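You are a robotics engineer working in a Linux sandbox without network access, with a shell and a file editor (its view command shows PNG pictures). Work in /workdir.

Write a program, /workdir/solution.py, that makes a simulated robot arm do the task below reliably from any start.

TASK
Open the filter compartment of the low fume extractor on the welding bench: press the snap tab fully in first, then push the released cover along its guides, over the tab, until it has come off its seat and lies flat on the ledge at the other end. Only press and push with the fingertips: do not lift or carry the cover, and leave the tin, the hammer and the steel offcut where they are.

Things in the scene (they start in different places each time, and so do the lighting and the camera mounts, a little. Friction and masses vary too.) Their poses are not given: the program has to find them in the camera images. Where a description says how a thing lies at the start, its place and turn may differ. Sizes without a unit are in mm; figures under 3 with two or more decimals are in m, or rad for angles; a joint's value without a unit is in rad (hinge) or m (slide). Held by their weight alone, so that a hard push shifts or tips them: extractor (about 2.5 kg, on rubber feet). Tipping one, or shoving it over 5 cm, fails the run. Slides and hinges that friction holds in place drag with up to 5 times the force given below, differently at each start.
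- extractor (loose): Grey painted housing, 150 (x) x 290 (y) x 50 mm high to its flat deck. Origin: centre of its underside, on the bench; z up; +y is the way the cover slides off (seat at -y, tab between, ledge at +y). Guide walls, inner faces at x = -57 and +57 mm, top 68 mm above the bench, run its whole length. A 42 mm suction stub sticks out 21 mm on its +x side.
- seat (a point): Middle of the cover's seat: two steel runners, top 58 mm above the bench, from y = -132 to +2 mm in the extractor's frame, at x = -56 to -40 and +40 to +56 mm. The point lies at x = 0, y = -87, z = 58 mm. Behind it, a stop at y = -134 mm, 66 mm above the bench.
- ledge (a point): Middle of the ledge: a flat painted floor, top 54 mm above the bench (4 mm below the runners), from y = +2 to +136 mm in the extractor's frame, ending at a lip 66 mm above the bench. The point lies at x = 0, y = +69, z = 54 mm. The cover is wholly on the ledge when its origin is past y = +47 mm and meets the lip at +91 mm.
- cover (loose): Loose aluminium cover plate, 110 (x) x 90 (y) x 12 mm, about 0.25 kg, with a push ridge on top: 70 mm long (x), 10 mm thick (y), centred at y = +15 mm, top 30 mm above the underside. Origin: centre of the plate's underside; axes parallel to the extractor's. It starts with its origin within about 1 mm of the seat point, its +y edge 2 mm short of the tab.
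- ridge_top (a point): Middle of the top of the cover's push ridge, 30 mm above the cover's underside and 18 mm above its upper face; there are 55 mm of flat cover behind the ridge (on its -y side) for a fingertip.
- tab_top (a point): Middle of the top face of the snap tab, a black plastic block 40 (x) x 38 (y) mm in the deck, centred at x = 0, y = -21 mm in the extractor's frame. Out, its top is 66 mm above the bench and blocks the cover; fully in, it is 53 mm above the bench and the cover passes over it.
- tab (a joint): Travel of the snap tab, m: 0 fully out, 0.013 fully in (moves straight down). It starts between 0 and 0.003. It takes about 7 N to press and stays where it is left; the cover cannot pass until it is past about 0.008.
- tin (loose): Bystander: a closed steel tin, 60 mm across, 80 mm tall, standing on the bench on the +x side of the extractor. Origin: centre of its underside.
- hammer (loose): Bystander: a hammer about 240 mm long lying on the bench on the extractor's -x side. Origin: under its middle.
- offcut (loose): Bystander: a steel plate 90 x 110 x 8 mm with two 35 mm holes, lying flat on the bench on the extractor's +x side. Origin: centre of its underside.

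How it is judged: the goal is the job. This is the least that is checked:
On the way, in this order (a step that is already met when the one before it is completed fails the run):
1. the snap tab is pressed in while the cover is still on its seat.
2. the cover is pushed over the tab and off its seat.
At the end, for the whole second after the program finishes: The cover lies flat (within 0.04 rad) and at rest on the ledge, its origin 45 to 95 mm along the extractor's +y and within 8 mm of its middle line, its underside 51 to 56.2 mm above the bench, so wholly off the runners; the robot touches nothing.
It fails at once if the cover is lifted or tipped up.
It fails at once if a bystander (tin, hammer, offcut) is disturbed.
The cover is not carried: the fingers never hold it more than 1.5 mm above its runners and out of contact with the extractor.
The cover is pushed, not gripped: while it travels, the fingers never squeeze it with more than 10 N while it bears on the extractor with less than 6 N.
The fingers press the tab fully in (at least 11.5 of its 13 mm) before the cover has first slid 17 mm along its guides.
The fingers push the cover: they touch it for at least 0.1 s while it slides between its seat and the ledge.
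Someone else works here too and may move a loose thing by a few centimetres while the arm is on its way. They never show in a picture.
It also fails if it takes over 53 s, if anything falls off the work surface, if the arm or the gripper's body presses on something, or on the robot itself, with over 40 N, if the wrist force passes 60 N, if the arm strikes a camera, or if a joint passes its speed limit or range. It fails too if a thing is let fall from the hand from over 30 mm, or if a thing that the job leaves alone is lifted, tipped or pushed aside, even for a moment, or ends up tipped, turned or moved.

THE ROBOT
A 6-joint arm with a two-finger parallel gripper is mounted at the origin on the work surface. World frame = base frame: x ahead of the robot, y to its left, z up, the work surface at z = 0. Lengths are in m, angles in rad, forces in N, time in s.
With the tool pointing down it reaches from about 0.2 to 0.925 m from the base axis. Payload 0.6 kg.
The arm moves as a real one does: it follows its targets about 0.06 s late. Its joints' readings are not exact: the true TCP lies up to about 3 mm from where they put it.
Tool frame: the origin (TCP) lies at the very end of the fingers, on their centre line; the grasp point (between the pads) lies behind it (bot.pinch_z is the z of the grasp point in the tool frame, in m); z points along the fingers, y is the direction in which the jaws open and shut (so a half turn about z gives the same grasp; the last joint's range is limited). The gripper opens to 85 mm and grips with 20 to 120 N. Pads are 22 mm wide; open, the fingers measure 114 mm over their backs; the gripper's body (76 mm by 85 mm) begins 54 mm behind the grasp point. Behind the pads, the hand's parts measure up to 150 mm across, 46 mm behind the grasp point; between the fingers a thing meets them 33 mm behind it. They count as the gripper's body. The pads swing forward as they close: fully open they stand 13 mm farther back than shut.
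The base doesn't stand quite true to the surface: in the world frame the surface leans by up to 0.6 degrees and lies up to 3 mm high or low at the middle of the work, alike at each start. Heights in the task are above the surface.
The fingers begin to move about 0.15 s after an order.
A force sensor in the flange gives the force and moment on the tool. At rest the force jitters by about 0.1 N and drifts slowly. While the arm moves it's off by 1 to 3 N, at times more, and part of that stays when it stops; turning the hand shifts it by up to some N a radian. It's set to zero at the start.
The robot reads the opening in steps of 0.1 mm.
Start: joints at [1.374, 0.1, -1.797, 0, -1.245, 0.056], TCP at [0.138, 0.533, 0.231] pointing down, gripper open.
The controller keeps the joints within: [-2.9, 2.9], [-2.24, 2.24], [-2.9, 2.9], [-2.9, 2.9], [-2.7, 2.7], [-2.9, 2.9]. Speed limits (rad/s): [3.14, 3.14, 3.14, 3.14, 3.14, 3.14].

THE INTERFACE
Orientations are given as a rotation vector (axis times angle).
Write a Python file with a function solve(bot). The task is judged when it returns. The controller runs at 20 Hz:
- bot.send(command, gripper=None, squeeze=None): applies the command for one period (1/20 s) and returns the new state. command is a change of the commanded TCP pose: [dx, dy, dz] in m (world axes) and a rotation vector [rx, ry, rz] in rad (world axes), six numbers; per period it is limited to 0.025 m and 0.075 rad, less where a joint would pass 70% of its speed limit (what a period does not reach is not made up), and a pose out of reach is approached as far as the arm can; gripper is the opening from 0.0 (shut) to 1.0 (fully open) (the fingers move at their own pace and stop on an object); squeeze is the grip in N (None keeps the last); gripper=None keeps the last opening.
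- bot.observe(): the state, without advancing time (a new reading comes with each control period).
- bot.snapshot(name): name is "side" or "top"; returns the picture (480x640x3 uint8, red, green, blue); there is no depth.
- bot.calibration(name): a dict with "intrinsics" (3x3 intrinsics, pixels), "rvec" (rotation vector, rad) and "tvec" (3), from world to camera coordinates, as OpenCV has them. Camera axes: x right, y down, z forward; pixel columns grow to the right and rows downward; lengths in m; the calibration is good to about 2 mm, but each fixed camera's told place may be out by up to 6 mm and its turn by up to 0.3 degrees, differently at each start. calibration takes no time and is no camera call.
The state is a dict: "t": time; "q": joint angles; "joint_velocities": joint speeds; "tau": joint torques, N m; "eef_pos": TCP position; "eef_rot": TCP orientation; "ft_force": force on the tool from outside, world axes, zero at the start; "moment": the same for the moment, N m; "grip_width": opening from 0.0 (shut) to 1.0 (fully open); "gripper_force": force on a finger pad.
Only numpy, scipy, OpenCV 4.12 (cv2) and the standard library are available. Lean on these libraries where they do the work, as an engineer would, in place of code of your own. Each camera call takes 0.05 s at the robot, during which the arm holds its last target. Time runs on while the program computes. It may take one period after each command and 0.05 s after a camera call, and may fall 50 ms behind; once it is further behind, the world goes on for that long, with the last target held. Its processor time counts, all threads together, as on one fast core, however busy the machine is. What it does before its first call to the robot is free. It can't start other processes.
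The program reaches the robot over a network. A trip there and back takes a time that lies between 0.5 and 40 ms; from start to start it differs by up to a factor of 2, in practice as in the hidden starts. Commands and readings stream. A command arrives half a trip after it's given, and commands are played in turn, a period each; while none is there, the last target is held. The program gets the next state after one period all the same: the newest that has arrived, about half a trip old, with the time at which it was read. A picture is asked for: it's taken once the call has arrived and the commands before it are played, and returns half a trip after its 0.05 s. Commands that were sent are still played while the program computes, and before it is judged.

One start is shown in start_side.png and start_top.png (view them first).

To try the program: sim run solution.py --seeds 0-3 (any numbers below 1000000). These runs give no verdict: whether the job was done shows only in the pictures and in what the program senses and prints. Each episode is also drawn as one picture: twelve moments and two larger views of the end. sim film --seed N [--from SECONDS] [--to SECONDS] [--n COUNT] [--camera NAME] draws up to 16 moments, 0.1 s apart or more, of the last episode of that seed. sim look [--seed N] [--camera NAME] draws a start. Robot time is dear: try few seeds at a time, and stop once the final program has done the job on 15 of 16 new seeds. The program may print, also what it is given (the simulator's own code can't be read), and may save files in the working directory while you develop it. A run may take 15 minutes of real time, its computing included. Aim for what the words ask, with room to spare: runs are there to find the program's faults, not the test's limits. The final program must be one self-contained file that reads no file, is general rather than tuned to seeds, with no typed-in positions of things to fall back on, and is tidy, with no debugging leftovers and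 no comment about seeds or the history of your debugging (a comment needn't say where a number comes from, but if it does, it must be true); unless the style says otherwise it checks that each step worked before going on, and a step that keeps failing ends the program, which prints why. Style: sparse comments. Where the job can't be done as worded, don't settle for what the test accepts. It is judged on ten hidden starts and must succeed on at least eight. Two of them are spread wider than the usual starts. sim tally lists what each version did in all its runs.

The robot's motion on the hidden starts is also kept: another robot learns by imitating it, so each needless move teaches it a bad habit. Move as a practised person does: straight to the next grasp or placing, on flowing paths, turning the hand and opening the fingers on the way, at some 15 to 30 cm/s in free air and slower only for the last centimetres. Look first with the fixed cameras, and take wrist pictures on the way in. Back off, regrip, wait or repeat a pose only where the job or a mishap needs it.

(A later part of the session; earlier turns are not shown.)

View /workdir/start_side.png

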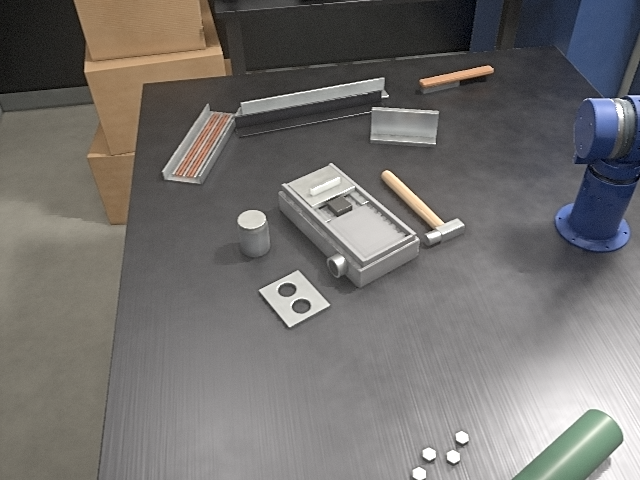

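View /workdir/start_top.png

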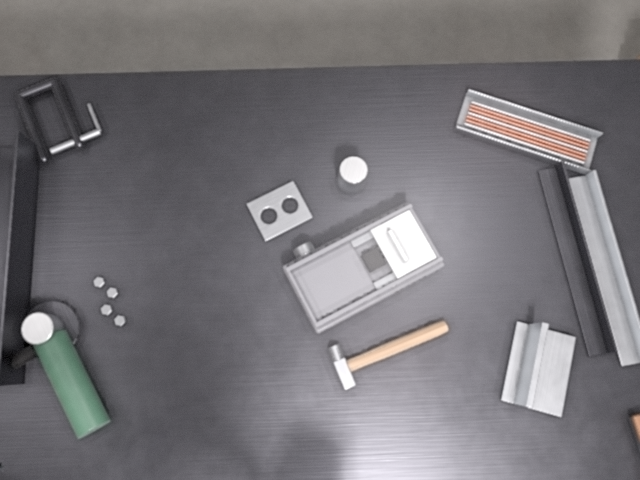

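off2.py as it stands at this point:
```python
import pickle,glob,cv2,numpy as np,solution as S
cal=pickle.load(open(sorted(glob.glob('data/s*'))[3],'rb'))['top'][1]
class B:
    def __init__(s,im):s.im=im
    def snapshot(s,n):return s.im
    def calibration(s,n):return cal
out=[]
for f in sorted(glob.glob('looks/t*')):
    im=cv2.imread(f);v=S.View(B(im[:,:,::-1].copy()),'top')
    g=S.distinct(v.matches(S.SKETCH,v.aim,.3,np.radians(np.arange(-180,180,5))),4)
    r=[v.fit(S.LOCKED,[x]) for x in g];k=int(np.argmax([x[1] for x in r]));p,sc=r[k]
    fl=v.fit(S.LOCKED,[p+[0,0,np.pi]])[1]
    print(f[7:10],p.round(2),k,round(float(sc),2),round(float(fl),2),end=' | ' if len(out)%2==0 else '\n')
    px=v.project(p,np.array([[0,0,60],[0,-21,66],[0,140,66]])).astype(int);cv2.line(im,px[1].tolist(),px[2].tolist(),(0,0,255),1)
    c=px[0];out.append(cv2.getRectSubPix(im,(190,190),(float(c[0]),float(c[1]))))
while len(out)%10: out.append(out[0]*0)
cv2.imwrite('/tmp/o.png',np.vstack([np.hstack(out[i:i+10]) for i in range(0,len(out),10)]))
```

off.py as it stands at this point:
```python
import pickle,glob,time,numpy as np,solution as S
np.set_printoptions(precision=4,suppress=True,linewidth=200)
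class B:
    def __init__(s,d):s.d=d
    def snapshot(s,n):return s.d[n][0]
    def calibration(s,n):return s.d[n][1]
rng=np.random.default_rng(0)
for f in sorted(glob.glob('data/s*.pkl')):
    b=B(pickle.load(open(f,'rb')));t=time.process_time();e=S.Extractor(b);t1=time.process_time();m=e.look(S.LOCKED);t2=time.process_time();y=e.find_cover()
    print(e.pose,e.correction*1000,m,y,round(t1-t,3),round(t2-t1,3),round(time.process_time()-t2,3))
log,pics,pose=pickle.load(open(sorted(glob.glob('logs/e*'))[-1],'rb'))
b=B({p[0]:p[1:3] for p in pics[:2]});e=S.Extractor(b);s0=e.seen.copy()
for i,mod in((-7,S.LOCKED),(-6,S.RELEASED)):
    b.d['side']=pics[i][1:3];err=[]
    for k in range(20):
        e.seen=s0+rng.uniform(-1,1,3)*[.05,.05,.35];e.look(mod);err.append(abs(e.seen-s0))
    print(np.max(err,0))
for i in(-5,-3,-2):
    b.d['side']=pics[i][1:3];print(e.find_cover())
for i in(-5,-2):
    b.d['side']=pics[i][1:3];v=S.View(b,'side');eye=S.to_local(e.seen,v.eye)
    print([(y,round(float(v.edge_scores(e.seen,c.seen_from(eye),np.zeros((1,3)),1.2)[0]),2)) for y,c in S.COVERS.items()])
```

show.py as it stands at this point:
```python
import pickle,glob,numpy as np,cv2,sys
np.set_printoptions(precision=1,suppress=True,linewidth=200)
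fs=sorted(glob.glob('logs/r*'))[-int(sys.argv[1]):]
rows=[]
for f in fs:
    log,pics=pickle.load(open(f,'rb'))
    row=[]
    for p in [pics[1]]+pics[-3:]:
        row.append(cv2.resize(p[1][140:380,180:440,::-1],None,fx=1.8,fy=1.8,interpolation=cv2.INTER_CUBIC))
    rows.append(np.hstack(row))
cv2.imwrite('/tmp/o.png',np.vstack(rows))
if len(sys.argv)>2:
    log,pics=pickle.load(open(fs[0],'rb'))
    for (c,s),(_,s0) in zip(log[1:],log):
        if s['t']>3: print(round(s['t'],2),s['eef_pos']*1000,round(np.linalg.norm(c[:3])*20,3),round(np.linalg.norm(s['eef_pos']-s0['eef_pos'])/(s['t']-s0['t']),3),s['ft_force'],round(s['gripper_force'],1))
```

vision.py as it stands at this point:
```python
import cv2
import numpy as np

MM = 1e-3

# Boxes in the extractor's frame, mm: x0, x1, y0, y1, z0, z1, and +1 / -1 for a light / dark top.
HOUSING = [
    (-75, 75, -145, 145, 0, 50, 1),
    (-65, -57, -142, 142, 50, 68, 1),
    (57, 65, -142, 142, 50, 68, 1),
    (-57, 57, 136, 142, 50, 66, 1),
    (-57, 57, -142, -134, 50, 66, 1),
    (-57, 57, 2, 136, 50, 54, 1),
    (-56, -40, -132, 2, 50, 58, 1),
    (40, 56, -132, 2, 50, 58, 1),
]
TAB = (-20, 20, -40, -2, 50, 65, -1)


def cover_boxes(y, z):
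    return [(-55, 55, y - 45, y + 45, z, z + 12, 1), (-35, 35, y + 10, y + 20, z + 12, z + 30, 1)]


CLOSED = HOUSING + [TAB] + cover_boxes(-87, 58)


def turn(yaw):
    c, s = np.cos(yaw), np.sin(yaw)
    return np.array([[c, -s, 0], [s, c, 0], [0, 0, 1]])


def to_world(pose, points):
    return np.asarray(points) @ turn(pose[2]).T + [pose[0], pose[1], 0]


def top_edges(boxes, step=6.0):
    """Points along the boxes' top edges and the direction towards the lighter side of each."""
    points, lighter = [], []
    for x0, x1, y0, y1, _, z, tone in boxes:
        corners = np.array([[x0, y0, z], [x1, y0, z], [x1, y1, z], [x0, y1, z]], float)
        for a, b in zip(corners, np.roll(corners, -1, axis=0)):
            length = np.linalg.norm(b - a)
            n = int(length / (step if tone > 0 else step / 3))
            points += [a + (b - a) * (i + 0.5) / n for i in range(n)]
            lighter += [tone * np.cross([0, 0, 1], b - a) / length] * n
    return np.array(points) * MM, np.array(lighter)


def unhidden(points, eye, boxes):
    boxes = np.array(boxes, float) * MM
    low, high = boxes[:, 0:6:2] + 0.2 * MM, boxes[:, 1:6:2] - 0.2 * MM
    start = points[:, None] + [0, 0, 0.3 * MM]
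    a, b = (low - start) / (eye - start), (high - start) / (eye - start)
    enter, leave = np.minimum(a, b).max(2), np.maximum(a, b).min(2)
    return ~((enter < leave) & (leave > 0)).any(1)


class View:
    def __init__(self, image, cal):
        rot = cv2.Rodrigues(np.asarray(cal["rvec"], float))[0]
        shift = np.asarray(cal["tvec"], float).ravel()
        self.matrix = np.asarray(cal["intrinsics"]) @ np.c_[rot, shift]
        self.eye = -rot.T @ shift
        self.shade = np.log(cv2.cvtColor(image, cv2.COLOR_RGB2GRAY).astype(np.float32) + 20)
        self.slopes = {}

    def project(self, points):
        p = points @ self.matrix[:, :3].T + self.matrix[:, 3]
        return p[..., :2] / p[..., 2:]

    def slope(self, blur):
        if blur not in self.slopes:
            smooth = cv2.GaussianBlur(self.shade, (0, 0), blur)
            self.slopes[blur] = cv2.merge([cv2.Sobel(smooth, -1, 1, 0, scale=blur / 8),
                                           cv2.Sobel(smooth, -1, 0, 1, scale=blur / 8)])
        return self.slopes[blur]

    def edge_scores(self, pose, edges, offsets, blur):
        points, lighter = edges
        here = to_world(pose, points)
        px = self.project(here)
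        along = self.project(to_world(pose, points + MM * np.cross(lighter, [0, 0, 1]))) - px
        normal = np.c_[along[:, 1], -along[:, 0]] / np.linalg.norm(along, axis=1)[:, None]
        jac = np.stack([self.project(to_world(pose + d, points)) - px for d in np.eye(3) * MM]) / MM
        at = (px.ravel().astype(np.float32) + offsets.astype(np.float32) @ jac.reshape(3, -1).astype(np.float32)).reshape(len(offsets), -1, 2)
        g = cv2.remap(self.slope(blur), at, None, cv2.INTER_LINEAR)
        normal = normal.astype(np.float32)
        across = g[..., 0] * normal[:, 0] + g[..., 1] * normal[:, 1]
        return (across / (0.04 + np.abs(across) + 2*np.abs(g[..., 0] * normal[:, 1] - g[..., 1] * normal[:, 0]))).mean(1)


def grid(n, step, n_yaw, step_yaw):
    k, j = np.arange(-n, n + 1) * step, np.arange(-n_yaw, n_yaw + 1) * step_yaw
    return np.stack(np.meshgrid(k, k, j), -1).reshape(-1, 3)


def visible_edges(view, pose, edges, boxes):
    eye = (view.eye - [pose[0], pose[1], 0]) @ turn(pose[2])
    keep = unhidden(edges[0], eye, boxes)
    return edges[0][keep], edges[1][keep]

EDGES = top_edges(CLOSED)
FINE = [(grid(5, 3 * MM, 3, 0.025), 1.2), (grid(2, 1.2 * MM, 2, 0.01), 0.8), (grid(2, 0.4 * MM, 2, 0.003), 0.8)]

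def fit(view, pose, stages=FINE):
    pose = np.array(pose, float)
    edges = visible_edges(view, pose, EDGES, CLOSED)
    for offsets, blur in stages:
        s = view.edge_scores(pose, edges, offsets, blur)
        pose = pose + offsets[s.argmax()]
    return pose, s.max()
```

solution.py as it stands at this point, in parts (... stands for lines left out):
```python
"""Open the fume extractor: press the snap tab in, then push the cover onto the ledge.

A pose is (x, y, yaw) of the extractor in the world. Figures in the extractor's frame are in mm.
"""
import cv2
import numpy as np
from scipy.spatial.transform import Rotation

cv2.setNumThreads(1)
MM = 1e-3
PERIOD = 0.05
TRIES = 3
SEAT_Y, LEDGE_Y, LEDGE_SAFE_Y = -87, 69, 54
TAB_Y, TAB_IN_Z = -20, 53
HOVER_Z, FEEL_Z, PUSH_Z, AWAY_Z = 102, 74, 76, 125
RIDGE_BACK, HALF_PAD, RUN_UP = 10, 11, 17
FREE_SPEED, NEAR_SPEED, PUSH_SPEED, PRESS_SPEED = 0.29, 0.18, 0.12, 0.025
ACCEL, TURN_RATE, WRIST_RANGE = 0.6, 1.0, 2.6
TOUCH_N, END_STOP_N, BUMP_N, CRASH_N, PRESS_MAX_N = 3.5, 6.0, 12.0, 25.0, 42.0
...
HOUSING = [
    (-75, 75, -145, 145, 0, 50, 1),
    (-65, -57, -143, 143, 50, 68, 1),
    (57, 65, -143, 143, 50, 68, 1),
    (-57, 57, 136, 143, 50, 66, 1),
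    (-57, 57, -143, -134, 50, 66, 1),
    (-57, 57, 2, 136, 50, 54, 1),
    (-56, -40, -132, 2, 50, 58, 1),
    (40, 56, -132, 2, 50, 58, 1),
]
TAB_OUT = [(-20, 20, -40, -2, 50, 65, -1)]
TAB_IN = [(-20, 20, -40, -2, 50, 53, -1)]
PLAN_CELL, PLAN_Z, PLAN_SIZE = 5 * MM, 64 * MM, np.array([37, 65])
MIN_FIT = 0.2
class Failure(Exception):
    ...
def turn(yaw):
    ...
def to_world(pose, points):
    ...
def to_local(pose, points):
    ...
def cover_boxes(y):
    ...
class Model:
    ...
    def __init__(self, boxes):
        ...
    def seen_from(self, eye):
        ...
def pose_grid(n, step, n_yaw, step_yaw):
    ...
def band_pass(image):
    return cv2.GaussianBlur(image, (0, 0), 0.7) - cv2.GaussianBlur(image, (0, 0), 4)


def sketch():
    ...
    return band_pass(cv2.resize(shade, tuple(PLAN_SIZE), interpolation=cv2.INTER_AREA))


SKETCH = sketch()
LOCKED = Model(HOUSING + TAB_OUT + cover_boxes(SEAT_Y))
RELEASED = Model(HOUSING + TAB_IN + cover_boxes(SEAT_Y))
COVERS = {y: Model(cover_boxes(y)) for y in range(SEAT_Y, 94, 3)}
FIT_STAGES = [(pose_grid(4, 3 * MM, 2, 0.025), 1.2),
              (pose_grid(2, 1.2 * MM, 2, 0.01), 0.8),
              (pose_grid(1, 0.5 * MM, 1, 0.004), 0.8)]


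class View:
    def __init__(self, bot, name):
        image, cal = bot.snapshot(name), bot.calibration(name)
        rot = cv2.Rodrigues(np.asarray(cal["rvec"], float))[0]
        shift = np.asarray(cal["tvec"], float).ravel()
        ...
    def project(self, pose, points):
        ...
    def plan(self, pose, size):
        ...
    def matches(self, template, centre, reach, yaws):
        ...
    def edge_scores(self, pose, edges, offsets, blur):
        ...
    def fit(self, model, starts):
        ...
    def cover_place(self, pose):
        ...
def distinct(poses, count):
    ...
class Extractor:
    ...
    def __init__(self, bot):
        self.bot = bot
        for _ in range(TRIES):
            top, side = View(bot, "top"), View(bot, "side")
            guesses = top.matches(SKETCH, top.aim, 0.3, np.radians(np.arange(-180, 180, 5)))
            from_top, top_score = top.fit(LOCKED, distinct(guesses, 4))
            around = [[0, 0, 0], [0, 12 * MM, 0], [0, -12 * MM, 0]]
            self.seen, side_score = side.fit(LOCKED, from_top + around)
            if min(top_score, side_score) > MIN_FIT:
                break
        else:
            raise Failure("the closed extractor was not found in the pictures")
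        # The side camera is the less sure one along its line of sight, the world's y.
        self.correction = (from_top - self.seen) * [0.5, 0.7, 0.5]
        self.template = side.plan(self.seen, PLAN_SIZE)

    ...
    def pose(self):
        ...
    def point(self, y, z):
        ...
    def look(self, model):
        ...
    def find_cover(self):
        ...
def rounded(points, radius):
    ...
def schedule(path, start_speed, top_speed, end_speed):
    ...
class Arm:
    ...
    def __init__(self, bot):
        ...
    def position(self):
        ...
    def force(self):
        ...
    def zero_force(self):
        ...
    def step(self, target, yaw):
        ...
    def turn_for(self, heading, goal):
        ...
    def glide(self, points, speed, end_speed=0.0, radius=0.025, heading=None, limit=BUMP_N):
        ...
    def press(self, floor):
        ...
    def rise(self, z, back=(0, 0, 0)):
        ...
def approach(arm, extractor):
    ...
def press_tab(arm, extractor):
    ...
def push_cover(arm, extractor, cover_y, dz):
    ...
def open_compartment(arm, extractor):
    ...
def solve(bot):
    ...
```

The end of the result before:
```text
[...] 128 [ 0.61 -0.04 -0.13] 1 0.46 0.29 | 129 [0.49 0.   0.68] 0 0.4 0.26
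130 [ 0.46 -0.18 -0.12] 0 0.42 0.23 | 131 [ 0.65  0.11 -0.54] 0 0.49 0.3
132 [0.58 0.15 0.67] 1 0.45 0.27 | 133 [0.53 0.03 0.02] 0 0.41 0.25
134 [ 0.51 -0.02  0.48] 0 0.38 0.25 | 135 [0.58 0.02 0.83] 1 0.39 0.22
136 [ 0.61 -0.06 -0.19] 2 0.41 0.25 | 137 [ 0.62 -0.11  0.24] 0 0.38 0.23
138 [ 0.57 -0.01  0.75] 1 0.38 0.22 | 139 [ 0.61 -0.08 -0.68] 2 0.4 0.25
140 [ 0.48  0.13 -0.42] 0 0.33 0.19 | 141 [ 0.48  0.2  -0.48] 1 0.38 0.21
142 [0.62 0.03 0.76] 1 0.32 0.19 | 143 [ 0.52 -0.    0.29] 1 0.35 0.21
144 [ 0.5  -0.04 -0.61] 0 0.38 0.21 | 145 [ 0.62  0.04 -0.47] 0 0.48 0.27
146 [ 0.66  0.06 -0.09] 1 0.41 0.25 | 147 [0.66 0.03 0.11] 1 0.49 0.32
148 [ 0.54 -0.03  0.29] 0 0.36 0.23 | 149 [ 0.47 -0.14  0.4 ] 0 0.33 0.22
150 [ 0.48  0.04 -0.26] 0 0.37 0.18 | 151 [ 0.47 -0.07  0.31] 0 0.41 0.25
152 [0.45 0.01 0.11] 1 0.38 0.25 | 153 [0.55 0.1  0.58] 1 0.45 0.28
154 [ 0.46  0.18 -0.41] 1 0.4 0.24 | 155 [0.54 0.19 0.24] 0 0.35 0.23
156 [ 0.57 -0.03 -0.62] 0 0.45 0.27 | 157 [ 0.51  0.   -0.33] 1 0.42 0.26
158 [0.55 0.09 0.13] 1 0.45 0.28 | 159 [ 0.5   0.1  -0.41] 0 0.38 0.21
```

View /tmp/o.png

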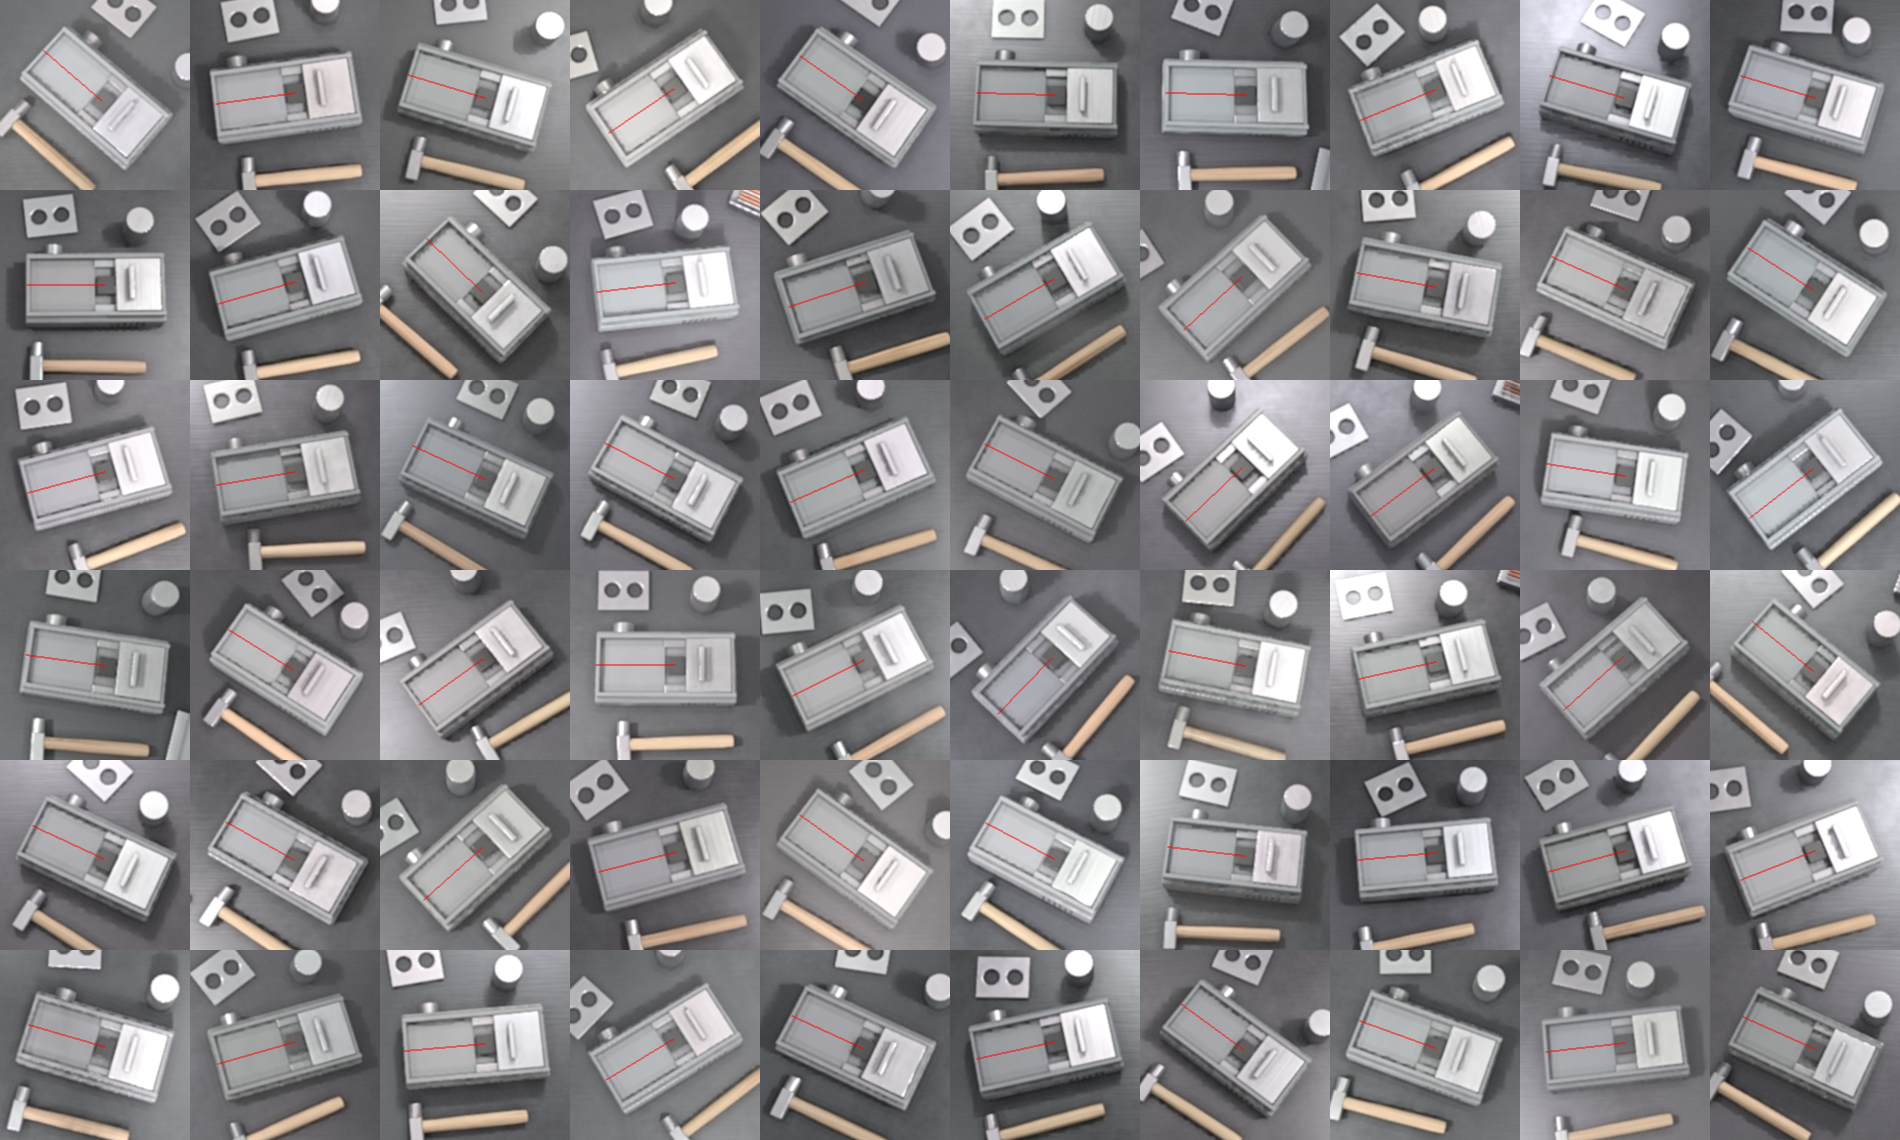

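```bash
cd /workdir; python - <<'E'
s=open('solution.py').read()
def rep(a,b):
    global s
    assert s.count(a)==1,a
    s=s.replace(a,b)
rep('top.aim, 0.3, np','top.aim, 0.36, np')
rep('''            from_top, top_score = top.fit(LOCKED, distinct(guesses, 4))
''','''            guesses = distinct(guesses, 5)
            from_top, top_score = top.fit(LOCKED, guesses + [guesses[0] + [0, 0, np.pi]])
''')
rep('''            self.seen, side_score''','''            self.seen, side_score''')
open('solution.py','w').write(s)
E
sed -i 's/v.aim,.3,/v.aim,.36,/; s/)),4)/)),5)/' off2.py; python off2.py | tr '|' '\n' | awk '{print $(NF-1)}' | sort | head -3;  python off2.py | tr -d '[]' | tr '|' '\n' | awk '{if ($4>1||$4<-1) print}'
sed -i 's/\*\.017/*.022/' fb.py; tail -4 fb.py > /tmp/t; cat solution.py wrap.txt /tmp/t > fb.py; sim run fb.py --seeds 14; sed -n '165,400p' solution.py
```

```text
0.3
0.31
0.32
seed 14: ran (12.32 s, 0.12 s of it while the program computed)
  peaks (forces smoothed over 0.04 s; joint_speed as a share of its limit): {'wrist_N': 47.36, 'joint_speed': 0.29}
  printed:
    look 3.57 [ 0.584 -0.008  0.584] [0. 0. 0.]
    74.0:-0 72.3:-0 71.5:-1 70.9:-0 70.4:8 70.3:13 70.2:17 70.1:21 70.0:26 70.0:31 69.9:34 69.9:38 69.8:39 69.8:40 69.8:42
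    look 4.75 [ 0.584 -0.008  0.584] [0. 0. 0.]
    The press ended at x=2, y=-22, z=70 mm without the tab going home.
    look 5.39 [ 0.58  -0.003  0.584] [0. 0. 0.]
    look 5.72 [ 0.58  -0.003  0.584] [0. 0. 0.]
    74.0:0 72.0:1 71.2:1 70.7:2 69.9:1 68.9:1 67.7:3 66.8:1 65.4:2 64.8:14 64.3:15 63.6:14 62.5:15 61.3:13 60.0:14 58.7:14 57.5:15 56.2:14 55.1:14 54.3:14 53.6:14 53.4:23
    look 7.31 [ 0.58  -0.003  0.584] [0. 0. 0.]
    Done: the cover lies on the ledge at y=57 mm.
    scores [0.39, 0.42, 0.37, 0.35, 0.35, 0.35, 0.44, 0.46]
seed 14 drawn, picture: /workdir/pics/film_27_14.png
1 run
        gx, gy = cv2.split(cv2.remap(self.slopes[blur], at.reshape(len(offsets), -1, 2), None, cv2.INTER_LINEAR))
        across = gx * ty - gy * tx
        return (across / (0.04 + np.abs(across) + 2 * np.abs(gx * tx + gy * ty))).mean(1)

    def fit(self, model, starts):
        """The model's best pose near any of the starts, and its score."""
        fits = []
        for pose in starts:
            edges = model.seen_from(to_local(pose, self.eye))
            for offsets, blur in FIT_STAGES:
                scores = self.edge_scores(pose, edges, offsets, blur)
                pose = pose + offsets[scores.argmax()]
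            fits.append((pose, scores.max()))
        return max(fits, key=lambda f: f[1])

    def cover_place(self, pose):
        eye = to_local(pose, self.eye)
        return max(COVERS, key=lambda y: self.edge_scores(pose, COVERS[y].seen_from(eye), np.zeros((1, 3)), 1.2)[0])


def distinct(poses, count):
    kept = []
    for pose in poses:
        if len(kept) < count and all(np.linalg.norm(pose[:2] - k[:2]) > 8 * MM
                                     or np.cos(pose[2] - k[2]) < np.cos(0.06) for k in kept):
            kept.append(pose)
    return kept


class Extractor:
    """Found with both cameras, then followed with the side one, which the arm does not block."""

    def __init__(self, bot):
        self.bot = bot
        for _ in range(TRIES):
            top, side = View(bot, "top"), View(bot, "side")
            guesses = top.matches(SKETCH, top.aim, 0.36, np.radians(np.arange(-180, 180, 5)))
            guesses = distinct(guesses, 5)
            from_top, top_score = top.fit(LOCKED, guesses + [guesses[0] + [0, 0, np.pi]])
            around = [[0, 0, 0], [0, 12 * MM, 0], [0, -12 * MM, 0]]
            self.seen, side_score = side.fit(LOCKED, from_top + around)
            if min(top_score, side_score) > MIN_FIT:
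                break
        else:
            raise Failure("the closed extractor was not found in the pictures")
        # The side camera is the less sure one along its line of sight, the world's y.
        self.correction = (from_top - self.seen) * [0.5, 0.7, 0.5]
        self.template = side.plan(self.seen, PLAN_SIZE)

    @property
    def pose(self):
        return self.seen + self.correction

    def point(self, y, z):
        return to_world(self.pose, [0, y, z])

    def look(self, model):
        """Update the pose; tell whether the extractor has been moved."""
        for _ in range(TRIES):
            view = View(self.bot, "side")
            guess = view.matches(self.template, self.seen, 0.08, self.seen[2] + np.linspace(-0.42, 0.42, 13))[0]
            pose, score = view.fit(model, distinct([self.seen, guess], 2))
            if score > MIN_FIT:
                moved = np.linalg.norm((pose - self.seen) * [1, 1, 0.1]) > 3 * MM
                if moved:
                    self.seen = pose
                return moved
        raise Failure("lost sight of the extractor")

    def find_cover(self):
        """The cover's place along the guides."""
        for _ in range(TRIES):
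            view = View(self.bot, "side")
            model = Model(HOUSING + TAB_IN + cover_boxes(view.cover_place(self.seen)))
            pose, score = view.fit(model, [self.seen])
            if score > MIN_FIT:
                self.seen = pose
                return view.cover_place(pose)
        raise Failure("the cover could not be made out")


def rounded(points, radius):
    """A densely sampled path through the points, with its corners rounded."""
    u = np.linspace(0, 1, 30, endpoint=False)[:, None]
    pieces, here = [], points[0]
    for before, corner, after in zip(points, points[1:], points[2:]):
        enter, leave = (corner + (p - corner) * min(0.49, radius / (np.linalg.norm(p - corner) + 1e-9))
                        for p in (before, after))
        pieces += [here + (enter - here) * u, (1 - u) ** 2 * enter + 2 * u * (1 - u) * corner + u ** 2 * leave]
        here = leave
    path = np.vstack(pieces + [here + (points[-1] - here) * u, points[-1]])
    return path[np.r_[True, np.linalg.norm(np.diff(path, axis=0), axis=1) > 1e-7]]


def schedule(path, start_speed, top_speed, end_speed):
    """Points of the path, one for each period, and the share of the way done at each."""
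    steps = np.linalg.norm(np.diff(path, axis=0), axis=1)
    s = np.r_[0, np.cumsum(steps)]
    directions = np.diff(path, axis=0) / steps[:, None]
    bend = 2 * np.linalg.norm(np.diff(directions, axis=0), axis=1) / (steps[1:] + steps[:-1])
    limit = np.r_[start_speed, np.minimum(top_speed, np.sqrt(ACCEL / (bend + 1e-6))), end_speed]
    speed = np.sqrt((limit ** 2 + 2 * ACCEL * np.abs(s[:, None] - s)).min(1))
    t = np.r_[0, np.cumsum(2 * steps / (speed[1:] + speed[:-1]))]
    times = np.linspace(0, t[-1], int(np.ceil(t[-1] / PERIOD)) + 1)[1:]
    i = np.clip(np.searchsorted(t, times) - 1, 0, len(steps) - 1)
    done = s[i] + (times - t[i]) * (speed[i] + np.interp(times, t, speed)) / 2
    return np.stack([np.interp(done, s, axis) for axis in path.T], 1), done / s[-1]


class Arm:
    """Moves the shut fingers, pointing down; yaw is the heading of the line the jaws open along."""

    def __init__(self, bot):
        self.bot = bot
        self.state = bot.observe()
        self.target = self.position
        jaws = Rotation.from_rotvec(self.state["eef_rot"]).apply([0, 1, 0])
        self.yaw = np.arctan2(jaws[1], jaws[0])
        self.speed = 0.0
        self.forces = [np.array(self.state["ft_force"])]
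        self.zero_force()

    @property
    def position(self):
        return np.array(self.state["eef_pos"])

    @property
    def force(self):
        return self.forces[-1] - self.rest_force

    def zero_force(self):
        self.rest_force = np.median(self.forces[-5:], axis=0)

    def step(self, target, yaw):
        self.state = self.bot.send([*(target - self.target), 0, 0, yaw - self.yaw], gripper=0.0, squeeze=40)
        self.target, self.yaw = target, yaw
        self.forces.append(np.array(self.state["ft_force"]))

    def turn_for(self, heading, goal):
        """The least turn that lines the jaws up with a heading and keeps the last joint in range."""
        swing = np.arctan2(goal[1], goal[0]) - np.arctan2(self.target[1], self.target[0])
        least = (heading - self.yaw + np.pi / 2) % np.pi - np.pi / 2
        options = (least, least - np.pi, least + np.pi)
        return min((t for t in options if abs(self.state["q"][5] + swing - t) < WRIST_RANGE), key=abs)

    def glide(self, points, speed, end_speed=0.0, radius=0.025, heading=None, limit=BUMP_N):
        """Follow a path; stop and return False on meeting resistance, unless it is leading up."""
        path = rounded([self.target, *points], radius)
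        start_yaw = self.yaw
        change = 0.0 if heading is None else self.turn_for(heading, path[-1])
        length = np.linalg.norm(np.diff(path, axis=0), axis=1).sum()
        speed = min(speed, TURN_RATE * length / (abs(change) + 1e-9))
        for target, share in zip(*schedule(path, self.speed, speed, end_speed)):
            rising = target[2] > self.target[2] + 1e-5
            self.step(target, start_yaw + change * share)
            if not rising and np.linalg.norm(self.force) > limit:
                self.speed = 0.0
                return False
        self.speed = end_speed
        return True

    def press(self, floor):
        """Press down until the fingers meet a firm stop; return False if they reach the floor instead."""
        self.speed = 0.0
        top, drag = None, []
        while self.position[2] > floor and self.target[2] > floor - 0.02:
            force, z = self.force[2], self.position[2]
            if force < TOUCH_N:
                top, drag = None, []
            elif top is None:
                top = z
            travel = 0.0 if top is None else top - z
            if 1.5 * MM < travel < 7 * MM:
                drag.append(force)
            if force > PRESS_MAX_N or (drag and travel > 8 * MM and force > np.median(drag) + END_STOP_N):
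                return True
            ease = np.clip((PRESS_MAX_N + 4 - force) / 30, 0.3, 0.55 if travel > 7 * MM else 1)
            self.step(self.target - [0, 0, PRESS_SPEED * ease * PERIOD], self.yaw)
        return False

    def rise(self, z, back=(0, 0, 0)):
        """Go up, easing back from the contact first if asked."""
        clear = self.target + back + [0, 0, 3 * MM]
        self.glide([clear, np.r_[clear[:2], z]], NEAR_SPEED)


def approach(arm, extractor):
    above = [extractor.point(TAB_Y, HOVER_Z + 50), extractor.point(TAB_Y, HOVER_Z)]
    if not arm.glide(above, FREE_SPEED, end_speed=0.05, radius=0.12, heading=extractor.pose[2], limit=CRASH_N):
        raise Failure("met something on the way to the extractor")


def press_tab(arm, extractor):
    """Press the tab home from above it; return by how much the arm reads heights too high, in mm."""
    for _ in range(TRIES):
        for _ in range(TRIES):
            extractor.look(LOCKED)
            hover = extractor.point(TAB_Y, HOVER_Z)
            if np.linalg.norm((hover - arm.target)[:2]) < 3 * MM:
                break
            arm.speed = 0.0
            arm.glide([hover], NEAR_SPEED, heading=extractor.pose[2])
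        else:
            raise Failure("the extractor keeps moving")
        arm.zero_force()
        stopped = (arm.glide([extractor.point(TAB_Y, FEEL_Z)], NEAR_SPEED, end_speed=PRESS_SPEED)
                   and arm.press(floor=(TAB_IN_Z - 8) * MM))
        deep = stopped and arm.position[2] < (TAB_IN_Z + 7) * MM
        moved = extractor.look(RELEASED if deep else LOCKED)
        x, y, z = to_local(extractor.pose, arm.position)
        if deep and abs(x) < 18 and abs(y - TAB_Y) < 8:
            return z - TAB_IN_Z
        print(f"The press ended at x={x:.0f}, y={y:.0f}, z={z:.0f} mm without the tab going home.")
        if not moved and not deep:
            # The fingers caught the cover's edge, so the extractor lies further along than it looks.
            extractor.correction[:2] += turn(extractor.pose[2])[:2, 1] * 7 * MM
        arm.rise(HOVER_Z * MM)
    raise Failure("the tab could not be pressed in")


def push_cover(arm, extractor, cover_y, dz):
    """Hop over the ridge, push it to the middle of the ledge and draw back; return where the cover is."""
    touch_y = cover_y + RIDGE_BACK - HALF_PAD
    over, low = (HOVER_Z + dz) * MM, PUSH_Z + dz
    hop = [extractor.point(touch_y - RUN_UP, HOVER_Z + dz),
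           extractor.point(touch_y - RUN_UP, low), extractor.point(touch_y, low)]
    if arm.target[2] < over:
        hop.insert(0, np.r_[arm.target[:2], over])
    pushed = (arm.glide(hop, NEAR_SPEED, end_speed=0.05, heading=extractor.pose[2])
              and arm.glide([extractor.point(LEDGE_Y + RIDGE_BACK - HALF_PAD, low)], PUSH_SPEED))
    if not pushed:
        print("The push met resistance.")
    arm.rise(AWAY_Z * MM, back=turn(extractor.pose[2])[:, 1] * -10 * MM)
    return extractor.find_cover()
```

```bash
cd /workdir; python - <<'E'
s=open('solution.py').read()
def rep(a,b):
    global s
    assert s.count(a)==1,a
    s=s.replace(a,b)
a=s.index('    def look(self');b=s.index('def rounded')
s=s[:a]+'''    def guesses(self, view):
        yaws = self.seen[2] + np.linspace(-0.42, 0.42, 13)
        return distinct([self.seen, view.matches(self.template, self.seen, 0.08, yaws)[0]], 2)

    def look(self, model):
        """Update the pose; tell whether the extractor has been moved."""
        for _ in range(TRIES):
            view = View(self.bot, "side")
            pose, score = view.fit(model, self.guesses(view))
            if score > MIN_FIT:
                moved = np.linalg.norm((pose - self.seen) * [1, 1, 0.1]) > 3 * MM
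                if moved:
                    self.seen = pose
                return moved
        raise Failure("lost sight of the extractor")

    def find_cover(self):
        """Update the pose; return the cover's place along the guides."""
        for _ in range(TRIES):
            view = View(self.bot, "side")
            fits = [view.fit(Model(HOUSING + TAB_IN + cover_boxes(view.cover_place(guess))), [guess])
                    for guess in self.guesses(view)]
            pose, score = max(fits, key=lambda f: f[1])
            if score > MIN_FIT:
                self.seen = pose
                return view.cover_place(pose)
        raise Failure("the cover could not be made out")


'''+s[b:]
a=s.index('    def press(self');b=s.index('    def rise')
s=s[:a]+'''    def press(self, expected_z):
        """Press down to a firm stop; return False if none comes around the expected height."""
        self.speed = 0.0
        touching = []
        while self.position[2] > expected_z - 8 * MM and self.target[2] > expected_z - 25 * MM:
            force, z = self.force[2], self.position[2]
            touching = touching + [(z, force)] if force > TOUCH_N else []
            near_end = bool(touching) and touching[0][0] - z > 7 * MM and z < expected_z + 6 * MM
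            drag = [f for height, f in touching if 1 * MM < height - z < 5 * MM]
            if force > PRESS_MAX_N or (near_end and drag and force > np.median(drag) + END_STOP_N):
                return True
            ease = np.clip((PRESS_MAX_N + 4 - force) / 30, 0.3, 0.55 if near_end else 1)
            self.step(self.target - [0, 0, PRESS_SPEED * ease * PERIOD], self.yaw)
        return False

'''+s[b:]
rep('arm.press(floor=(TAB_IN_Z - 8) * MM)','arm.press(TAB_IN_Z * MM)')
rep('''            guesses = top.matches(SKETCH, top.aim, 0.36, np.radians(np.arange(-180, 180, 5)))
            guesses = distinct(guesses, 5)
''','''            guesses = distinct(top.matches(SKETCH, top.aim, 0.36, np.radians(np.arange(-180, 180, 5))), 5)
''')
rep('Figures in the extractor\'s frame are in mm.','Figures in the extractor\'s frame are in mm,\nall others in m, rad, N and s.')
open('solution.py','w').write(s)
E
cat > off3.py <<'E'
import pickle,glob,numpy as np,solution as S,cv2
np.set_printoptions(precision=1,suppress=True,linewidth=200)
class B:
    def __init__(s,d):s.d=d
    def snapshot(s,n):return s.d[n][0]
    def calibration(s,n):return s.d[n][1]
rng=np.random.default_rng(0);tiles=[]
for f in sorted(glob.glob('logs/r*')):
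    log,pics=pickle.load(open(f,'rb'))
    b=B({p[0]:p[1:3] for p in pics[:2]});e=S.Extractor(b);s0=e.seen.copy();res=[]
    for i,fn in((2,lambda:e.look(S.LOCKED)),(-2,lambda:e.look(S.RELEASED)),(-1,e.find_cover)):
        b.d['side']=pics[i][1:3];err=[];ys=set()
        for k in range(12):
            e.seen=s0+rng.uniform(-1,1,3)*[.045,.045,.25]
            try: ys.add(fn())
            except S.Failure: ys.add('lost');continue
            err.append(np.linalg.norm((e.seen-s0)[:2])*1000)
        res+=[round(max(err),1),ys]
    print(res)
    tiles.append(cv2.resize(cv2.absdiff(pics[1][1],pics[-1][1]),(400,300))*2)
tiles+= [tiles[0]*0]*(-len(tiles)%4)
cv2.imwrite('/tmp/o.png',np.vstack([np.hstack(tiles[i:i+4]) for i in range(0,len(tiles),4)]))
E
python off3.py
```

View /tmp/o.png

```text
[np.float64(0.4), {np.True_}, np.float64(0.5), {np.True_}, np.float64(1.3), {66, 69}]
[np.float64(1.4), {np.True_}, np.float64(0.4), {np.True_}, np.float64(2.3), {72, 69}]
[np.float64(0.6), {np.True_}, np.float64(0.9), {np.True_}, np.float64(1.2), {75, 78}]
[np.float64(0.5), {np.True_}, np.float64(2.2), {np.True_}, np.float64(4.0), {81, 78}]
[np.float64(0.7), {np.True_}, np.float64(0.9), {np.True_}, np.float64(113.0), {72, -39, -36, 69}]
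[np.float64(3.2), {np.True_}, np.float64(0.4), {np.True_}, np.float64(92.8), {69, -18}]
[np.float64(0.6), {np.True_}, np.float64(0.7), {np.True_}, np.float64(2.2), {69}]
[np.float64(1.0), {np.True_}, np.float64(2.4), {np.True_}, np.float64(2.7), {66}]
[np.float64(0.7), {np.True_}, np.float64(0.7), {np.True_}, np.float64(1.4), {72, 75}]
[np.float64(0.6), {np.True_}, np.float64(0.5), {np.True_}, np.float64(2.7), {72}]
[np.float64(0.7), {np.True_}, np.float64(42.1), {np.True_, 'lost'}, np.float64(2.8), {72}]
[np.float64(11.7), {np.True_}, np.float64(1.6), {np.True_}, np.float64(55.1), {'lost', 72, 42, 57, 93}]
[np.float64(3.5), {np.True_}, np.float64(3.4), {np.True_}, np.float64(3.1), {72, 75}]
[np.float64(0.6), {np.True_}, np.float64(0.5), {np.True_}, np.float64(1.0), {57}]
```

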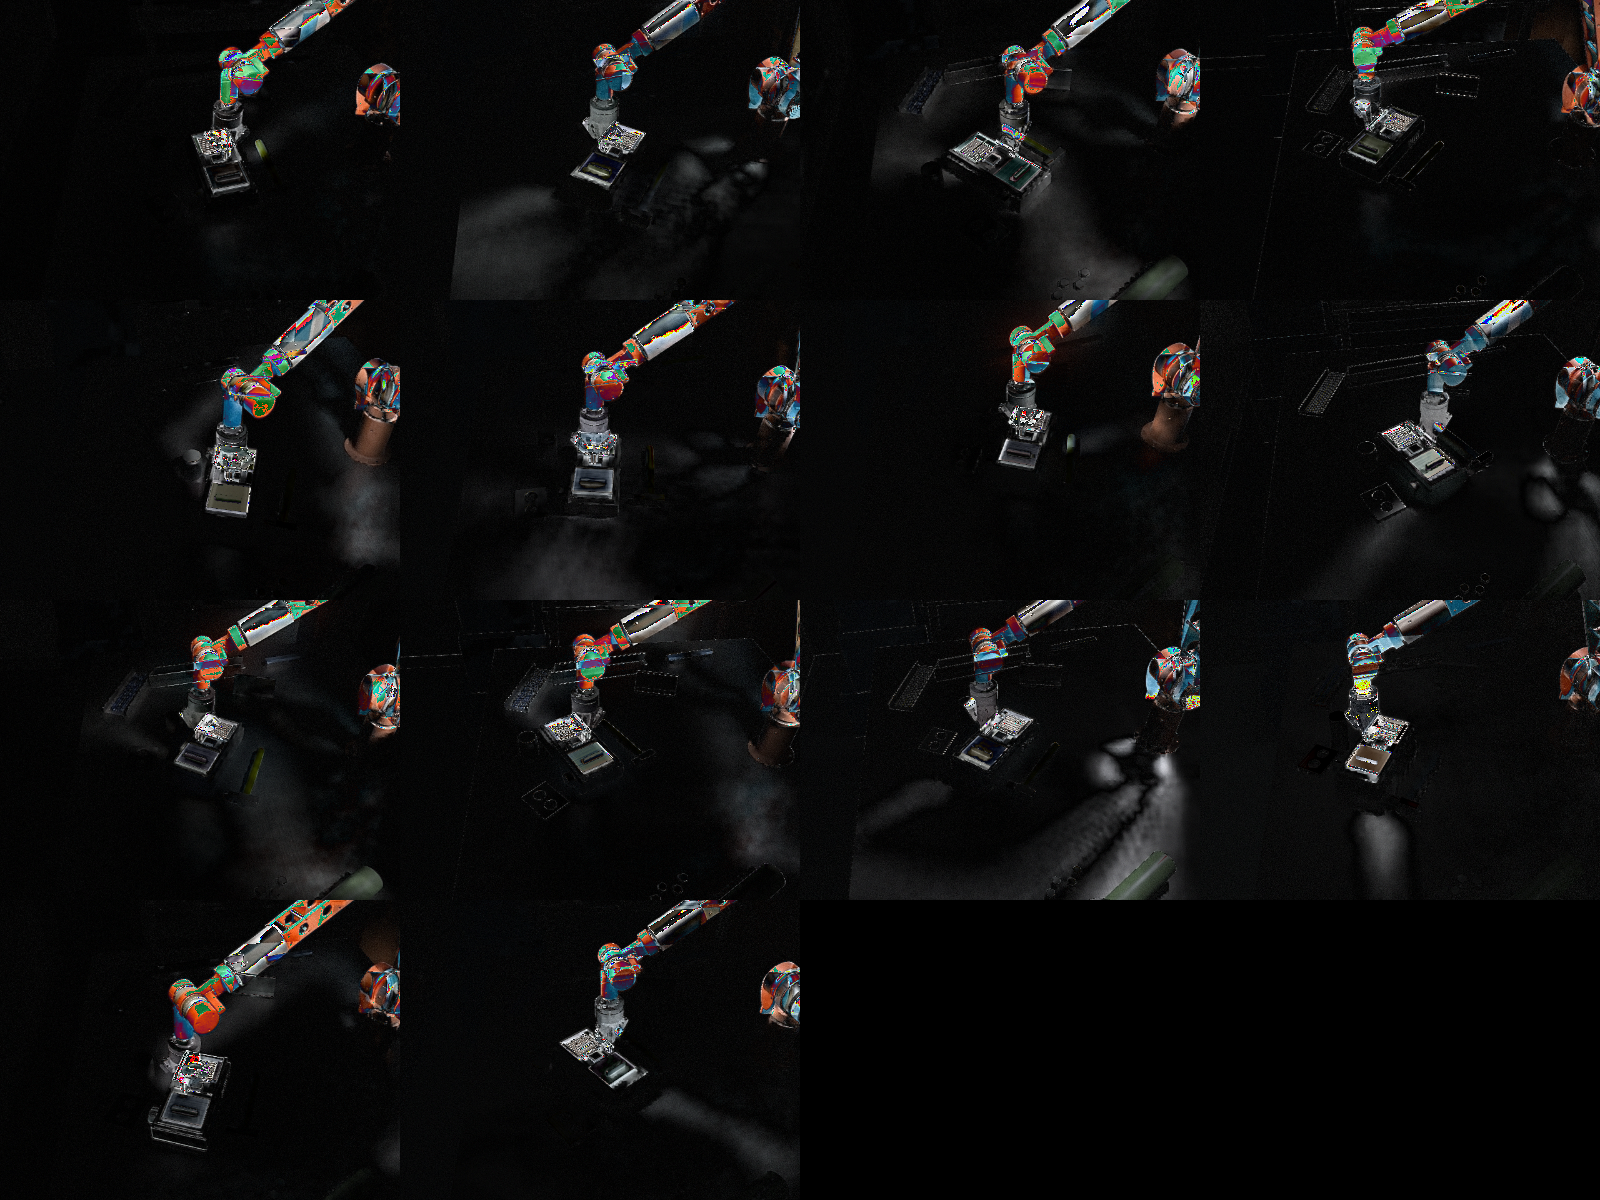

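```bash
cd /workdir; python - <<'E'
s=open('solution.py').read()
def rep(a,b):
    global s
    assert s.count(a)==1,a
    s=s.replace(a,b)
rep('''    return cv2.GaussianBlur(image, (0, 0), 0.7) - cv2.GaussianBlur(image, (0, 0), 4)
''','''    """Local contrast, capped so that glare or the black gripper does not outweigh the rest."""
    return np.tanh((cv2.GaussianBlur(image, (0, 0), 0.7) - cv2.GaussianBlur(image, (0, 0), 4)) / 0.15)
''')
rep('return distinct([self.seen, view.matches(self.template, self.seen, 0.08, yaws)[0]], 2)','return [self.seen] + distinct(view.matches(self.template, self.seen, 0.08, yaws), 2)')
open('solution.py','w').write(s)
E
python off3.py | sed 's/np.float64//g; s/np.True_/T/g'; python off2.py > /tmp/r.txt; tr '|' '\n' </tmp/r.txt | awk '{print $(NF-1), $(NF-2)}' | sort | head -3;  tr -d '[]' </tmp/r.txt| tr '|' '\n' | awk '{if ($4>1||$4<-1) print; k[$5]++} END{for(i in k)print "rank",i,k[i]}'; python off.py | head -12
```

```text
[(0.4), {T}, (0.5), {T}, (1.1), {66, 69}]
[(1.4), {T}, (0.5), {T}, (2.0), {72, 69}]
[(0.7), {T}, (0.9), {T}, (1.1), {75, 78}]
[(0.4), {T}, (2.3), {T}, (3.9), {78}]
[(15.5), {T}, (0.9), {T}, (1.0), {72}]
[(3.1), {T}, (0.5), {T}, (92.7), {69, -18}]
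[(0.6), {T}, (0.8), {T}, (1.5), {69}]
[(0.9), {T}, (2.5), {T}, (2.7), {66}]
[(0.7), {T}, (0.7), {T}, (1.8), {72, 75}]
[(0.7), {T}, (0.5), {T}, (2.7), {72}]
[(0.6), {T}, (42.1), {T, 'lost'}, (2.8), {72}]
[(2.8), {T}, (1.6), {T}, (55.1), {72, 57, 54}]
[(3.5), {T}, (3.5), {T}, (3.4), {72, 75}]
[(0.5), {T}, (0.7), {T}, (1.4), {57}]
0.3 1
0.31 0
0.32 1
rank 0 29
rank 1 29
rank 2 2
[ 0.6146 -0.026  -0.7744] [ 3.   -1.75 -5.  ] False -84 0.239 0.023 0.06
[0.5769 0.0608 0.7191] [-2.1   7.14 -2.  ] False -87 0.122 0.025 0.064
[ 0.6303 -0.0892 -0.6509] [-1.15 -5.46  0.  ] False -84 0.136 0.026 0.066
[0.5008 0.0268 0.1338] [ 0.6  -0.49  7.5 ] False -87 0.147 0.03 0.066
[ 0.5064  0.0019 -0.6669] [-2.95 -1.68  0.  ] False -84 0.133 0.026 0.064
[ 0.4838  0.1162 -0.3378] [-0.35  0.84  2.  ] False -87 0.128 0.028 0.066
[ 0.57    0.0228 -0.1958] [-1.15 -2.45  0.  ] False -84 0.142 0.03 0.07
[ 0.4685 -0.0173 -0.4293] [-1.85 -0.49  3.  ] False -87 0.155 0.03 0.07
[ 0.5054 -0.0035  0.4716] [1.5 6.3 0. ] False -87 0.146 0.027 0.066
[ 0.6464 -0.0321  0.4518] [ 1.25 -5.95 -7.5 ] False -84 0.127 0.027 0.065
[ 0.5441 -0.0436 -0.5586] [ 0.   -5.46  0.  ] False -84 0.127 0.029 0.067
[ 0.5435 -0.0368 -0.7531] [-5.35  3.71  5.  ] False -87 0.144 0.026 0.065
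```

```bash
cd /workdir; cat > off4.py <<'E'
import pickle,glob,numpy as np,solution as S,cv2
np.set_printoptions(precision=1,suppress=True,linewidth=200)
class B:
    def __init__(s,d):s.d=d
    def snapshot(s,n):return s.d[n][0]
    def calibration(s,n):return s.d[n][1]
rng=np.random.default_rng(1)
for j,f in enumerate(sorted(glob.glob('logs/r*'))):
    log,pics=pickle.load(open(f,'rb'))
    b=B({p[0]:p[1:3] for p in pics[:2]});e=S.Extractor(b);s0=e.seen.copy()
    b.d['side']=pics[2][1:3];v=S.View(b,'side');worst=[]
    for k in range(40):
        e.seen=s0+rng.uniform(-1,1,3)*[.045,.045,.25]
        g=e.guesses(v);r=[v.fit(S.LOCKED,[x]) for x in g];p,sc=max(r,key=lambda x:x[1])
        worst.append(np.abs(g[1]-s0))
        if np.linalg.norm((p-s0)[:2])>.004: print(j,[((x-s0)*1000,(q-s0)*1000,round(float(c),2)) for x,(q,c) in zip(g,r)][1:])
    print(j,'guess err',np.max(worst,0)*1000)
E
python off4.py
```

```text
0 guess err [ 3.4  2.9 35.6]
1 guess err [ 2.7  3.6 39. ]
2 guess err [ 3.   2.5 37.9]
3 guess err [ 2.5  3.7 39.8]
4 [(array([ 1.1, -1.5, 27.8]), array([ 0.4,  0.3, -1.2]), 0.29), (array([ -1.3,   1.2, -42.2]), array([ 5.4, 13.9,  3.8]), 0.31)]
4 [(array([ -1.2,   2.4, -12.6]), array([ 5.3, 13.7,  6.4]), 0.3), (array([-0.3,  0.2, 57.4]), array([ 0.2,  0.2, -2.6]), 0.29)]
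4 guess err [ 3.5  3.2 40.2]
5 guess err [ 2.5  2.9 40. ]
6 guess err [ 3.2  3.6 34.9]
7 guess err [ 3.8  2.7 39.6]
8 guess err [ 3.4  3.9 40.3]
9 guess err [ 2.9  3.5 39.9]
10 guess err [ 3.1  2.8 38.8]
11 guess err [ 3.3  3.3 45.8]
12 guess err [ 4.1  6.6 36.3]
13 guess err [ 3.3  3.2 43.4]
```

```bash
cd /workdir; python - <<'E'
s=open('solution.py').read()
def rep(a,b):
    global s
    assert s.count(a)==1,a
    s=s.replace(a,b)
rep('''FIT_STAGES = [(pose_grid(4, 3 * MM, 2, 0.025), 1.2),
              (pose_grid(2, 1.2 * MM, 2, 0.01), 0.8),
              (pose_grid(1, 0.5 * MM, 1, 0.004), 0.8)]
''','''FINE = [(pose_grid(2, 1.2 * MM, 2, 0.01), 0.8), (pose_grid(1, 0.5 * MM, 1, 0.004), 0.8)]
WIDE = [(pose_grid(4, 3 * MM, 2, 0.025), 1.2)] + FINE
NARROW = [(pose_grid(2, 2 * MM, 2, 0.02), 1.2)] + FINE
''')
rep('def fit(self, model, starts):','def fit(self, model, starts, stages=NARROW):')
rep('in FIT_STAGES:','in stages:')
rep('[guesses[0] + [0, 0, np.pi]])','[guesses[0] + [0, 0, np.pi]], WIDE)')
rep('''            around = [[0, 0, 0], [0, 12 * MM, 0], [0, -12 * MM, 0]]
            self.seen, side_score = side.fit(LOCKED, from_top + around)''','''            self.seen, side_score = side.fit(LOCKED, from_top + [[0, 4.5 * MM, 0], [0, -4.5 * MM, 0]], WIDE)''')
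rep('return [self.seen] + distinct(','return distinct(')
rep('for guess in self.guesses(view)]','for guess in [self.seen] + self.guesses(view)]')
rep('''    def cover_place(self, pose):
        eye = to_local(pose, self.eye)
        return max(COVERS, key=lambda y: self.edge_scores(pose, COVERS[y].seen_from(eye), np.zeros((1, 3)), 1.2)[0])''','''    def cover_place(self, pose):
        eye, still = to_local(pose, self.eye), np.zeros((1, 3))
        return max(COVERS, key=lambda y: self.edge_scores(pose, COVERS[y].seen_from(eye), still, 1.2)[0])''')
rep('''        gx, gy = cv2.split(cv2.remap(self.slopes[blur], at.reshape(len(offsets), -1, 2), None, cv2.INTER_LINEAR))''','''        at = at.reshape(len(offsets), -1, 2)
        gx, gy = cv2.split(cv2.remap(self.slopes[blur], at, None, cv2.INTER_LINEAR))''')
rep('"""Update the pose; tell whether','"""Update the pose; tell whether')
rep('[1, 1, 0.1]) > 3 * MM','[1, 1, 0.1]) > 4 * MM')
open('solution.py','w').write(s)
E
python off4.py | grep -v guess; python off3.py | sed 's/np.float64//g; s/np.True_/T/g'; cat > off5.py <<'E'
exec(open('off4.py').read().split('rng=')[0])
for j,f in enumerate(sorted(glob.glob('logs/r*'))):
    log,pics=pickle.load(open(f,'rb'))
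    b=B({p[0]:p[1:3] for p in pics[:2]});e=S.Extractor(b);s0=e.seen.copy();c=e.correction*1000
    r=[]
    for i,m in((2,S.LOCKED),(3,S.RELEASED)):
        b.d['side']=pics[i][1:3];r.append(bool(e.look(m)))
    b.d['side']=pics[-1][1:3];v=S.View(b,'side')
    fits=[v.fit(S.Model(S.HOUSING+S.TAB_IN+S.cover_boxes(v.cover_place(g))),[g]) for g in [e.seen]+e.guesses(v)]
    print(j,c,r,e.find_cover(),[(int(np.linalg.norm((p-s0)[:2])*1000),round(float(s),2)) for p,s in fits])
E
python off5.py
```

```text
[(0.3), {T}, (0.4), {T}, (1.2), {66, 69}]
[(1.0), {T}, (0.9), {T}, (2.3), {72, 69}]
[(0.8), {T}, (0.9), {T}, (1.4), {75, 78}]
[(0.6), {T}, (1.8), {T}, (3.3), {78}]
[(1.0), {T}, (1.4), {T}, (1.2), {72}]
[(2.9), {T}, (0.5), {T}, (92.2), {69, -18}]
[(0.4), {T}, (0.5), {T}, (2.5), {69}]
[(1.8), {T}, (2.6), {T}, (3.1), {66}]
[(0.8), {T}, (0.6), {T}, (2.0), {72, 75}]
[(0.7), {T}, (0.4), {T}, (2.7), {72}]
[(0.5), {T}, (9.3), {T, 'lost'}, (2.5), {72}]
[(3.1), {T}, (1.3), {T}, (1.8), {57, 54}]
[(3.6), {T}, (3.7), {T}, (3.5), {72, 75}]
[(0.7), {T}, (0.5), {T}, (1.1), {57}]
0 [ 0.6 -0.6  7.5] [False, False] 69 [(0, 0.39), (0, 0.39), (0, 0.39)]
1 [-2.8 -1.5  0. ] [False, False] 72 [(1, 0.4), (0, 0.4), (1, 0.4)]
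2 [-2.1  7.3 -2. ] [False, False] 78 [(0, 0.51), (0, 0.51), (0, 0.51)]
3 [-1.3 -5.7  0. ] [False, False] 78 [(2, 0.37), (2, 0.37), (1, 0.4)]
4 [-0.3  1.1  2. ] [False, False] 72 [(0, 0.32), (0, 0.32), (0, 0.29)]
5 [-1.3 -2.3  0. ] [False, False] 72 [(0, 0.32), (1, 0.31), (45, 0.24)]
6 [-1.8 -0.7  3. ] [False, False] 72 [(0, 0.36), (1, 0.34), (10, 0.23)]
7 [1.5 6.4 0. ] [False, False] 66 [(2, 0.4), (2, 0.4), (2, 0.4)]
8 [ 0.  -5.6  0. ] [False, False] 75 [(0, 0.38), (0, 0.38), (0, 0.38)]
9 [ 1.3 -6.1 -7.5] [False, False] 72 [(1, 0.37), (1, 0.37), (1, 0.32)]
10 [-5.4  3.5  5. ] [False, False] 72 [(1, 0.4), (1, 0.4), (2, 0.43)]
11 [-1.7  2.3 -5. ] [False, False] 57 [(0, 0.36), (0, 0.36), (1, 0.32)]
12 [4.1 4.  3. ] [False, False] 72 [(2, 0.4), (2, 0.4), (2, 0.37)]
13 [-3.2  5.2  0. ] [False, False] 57 [(0, 0.46), (0, 0.46), (0, 0.46)]
```

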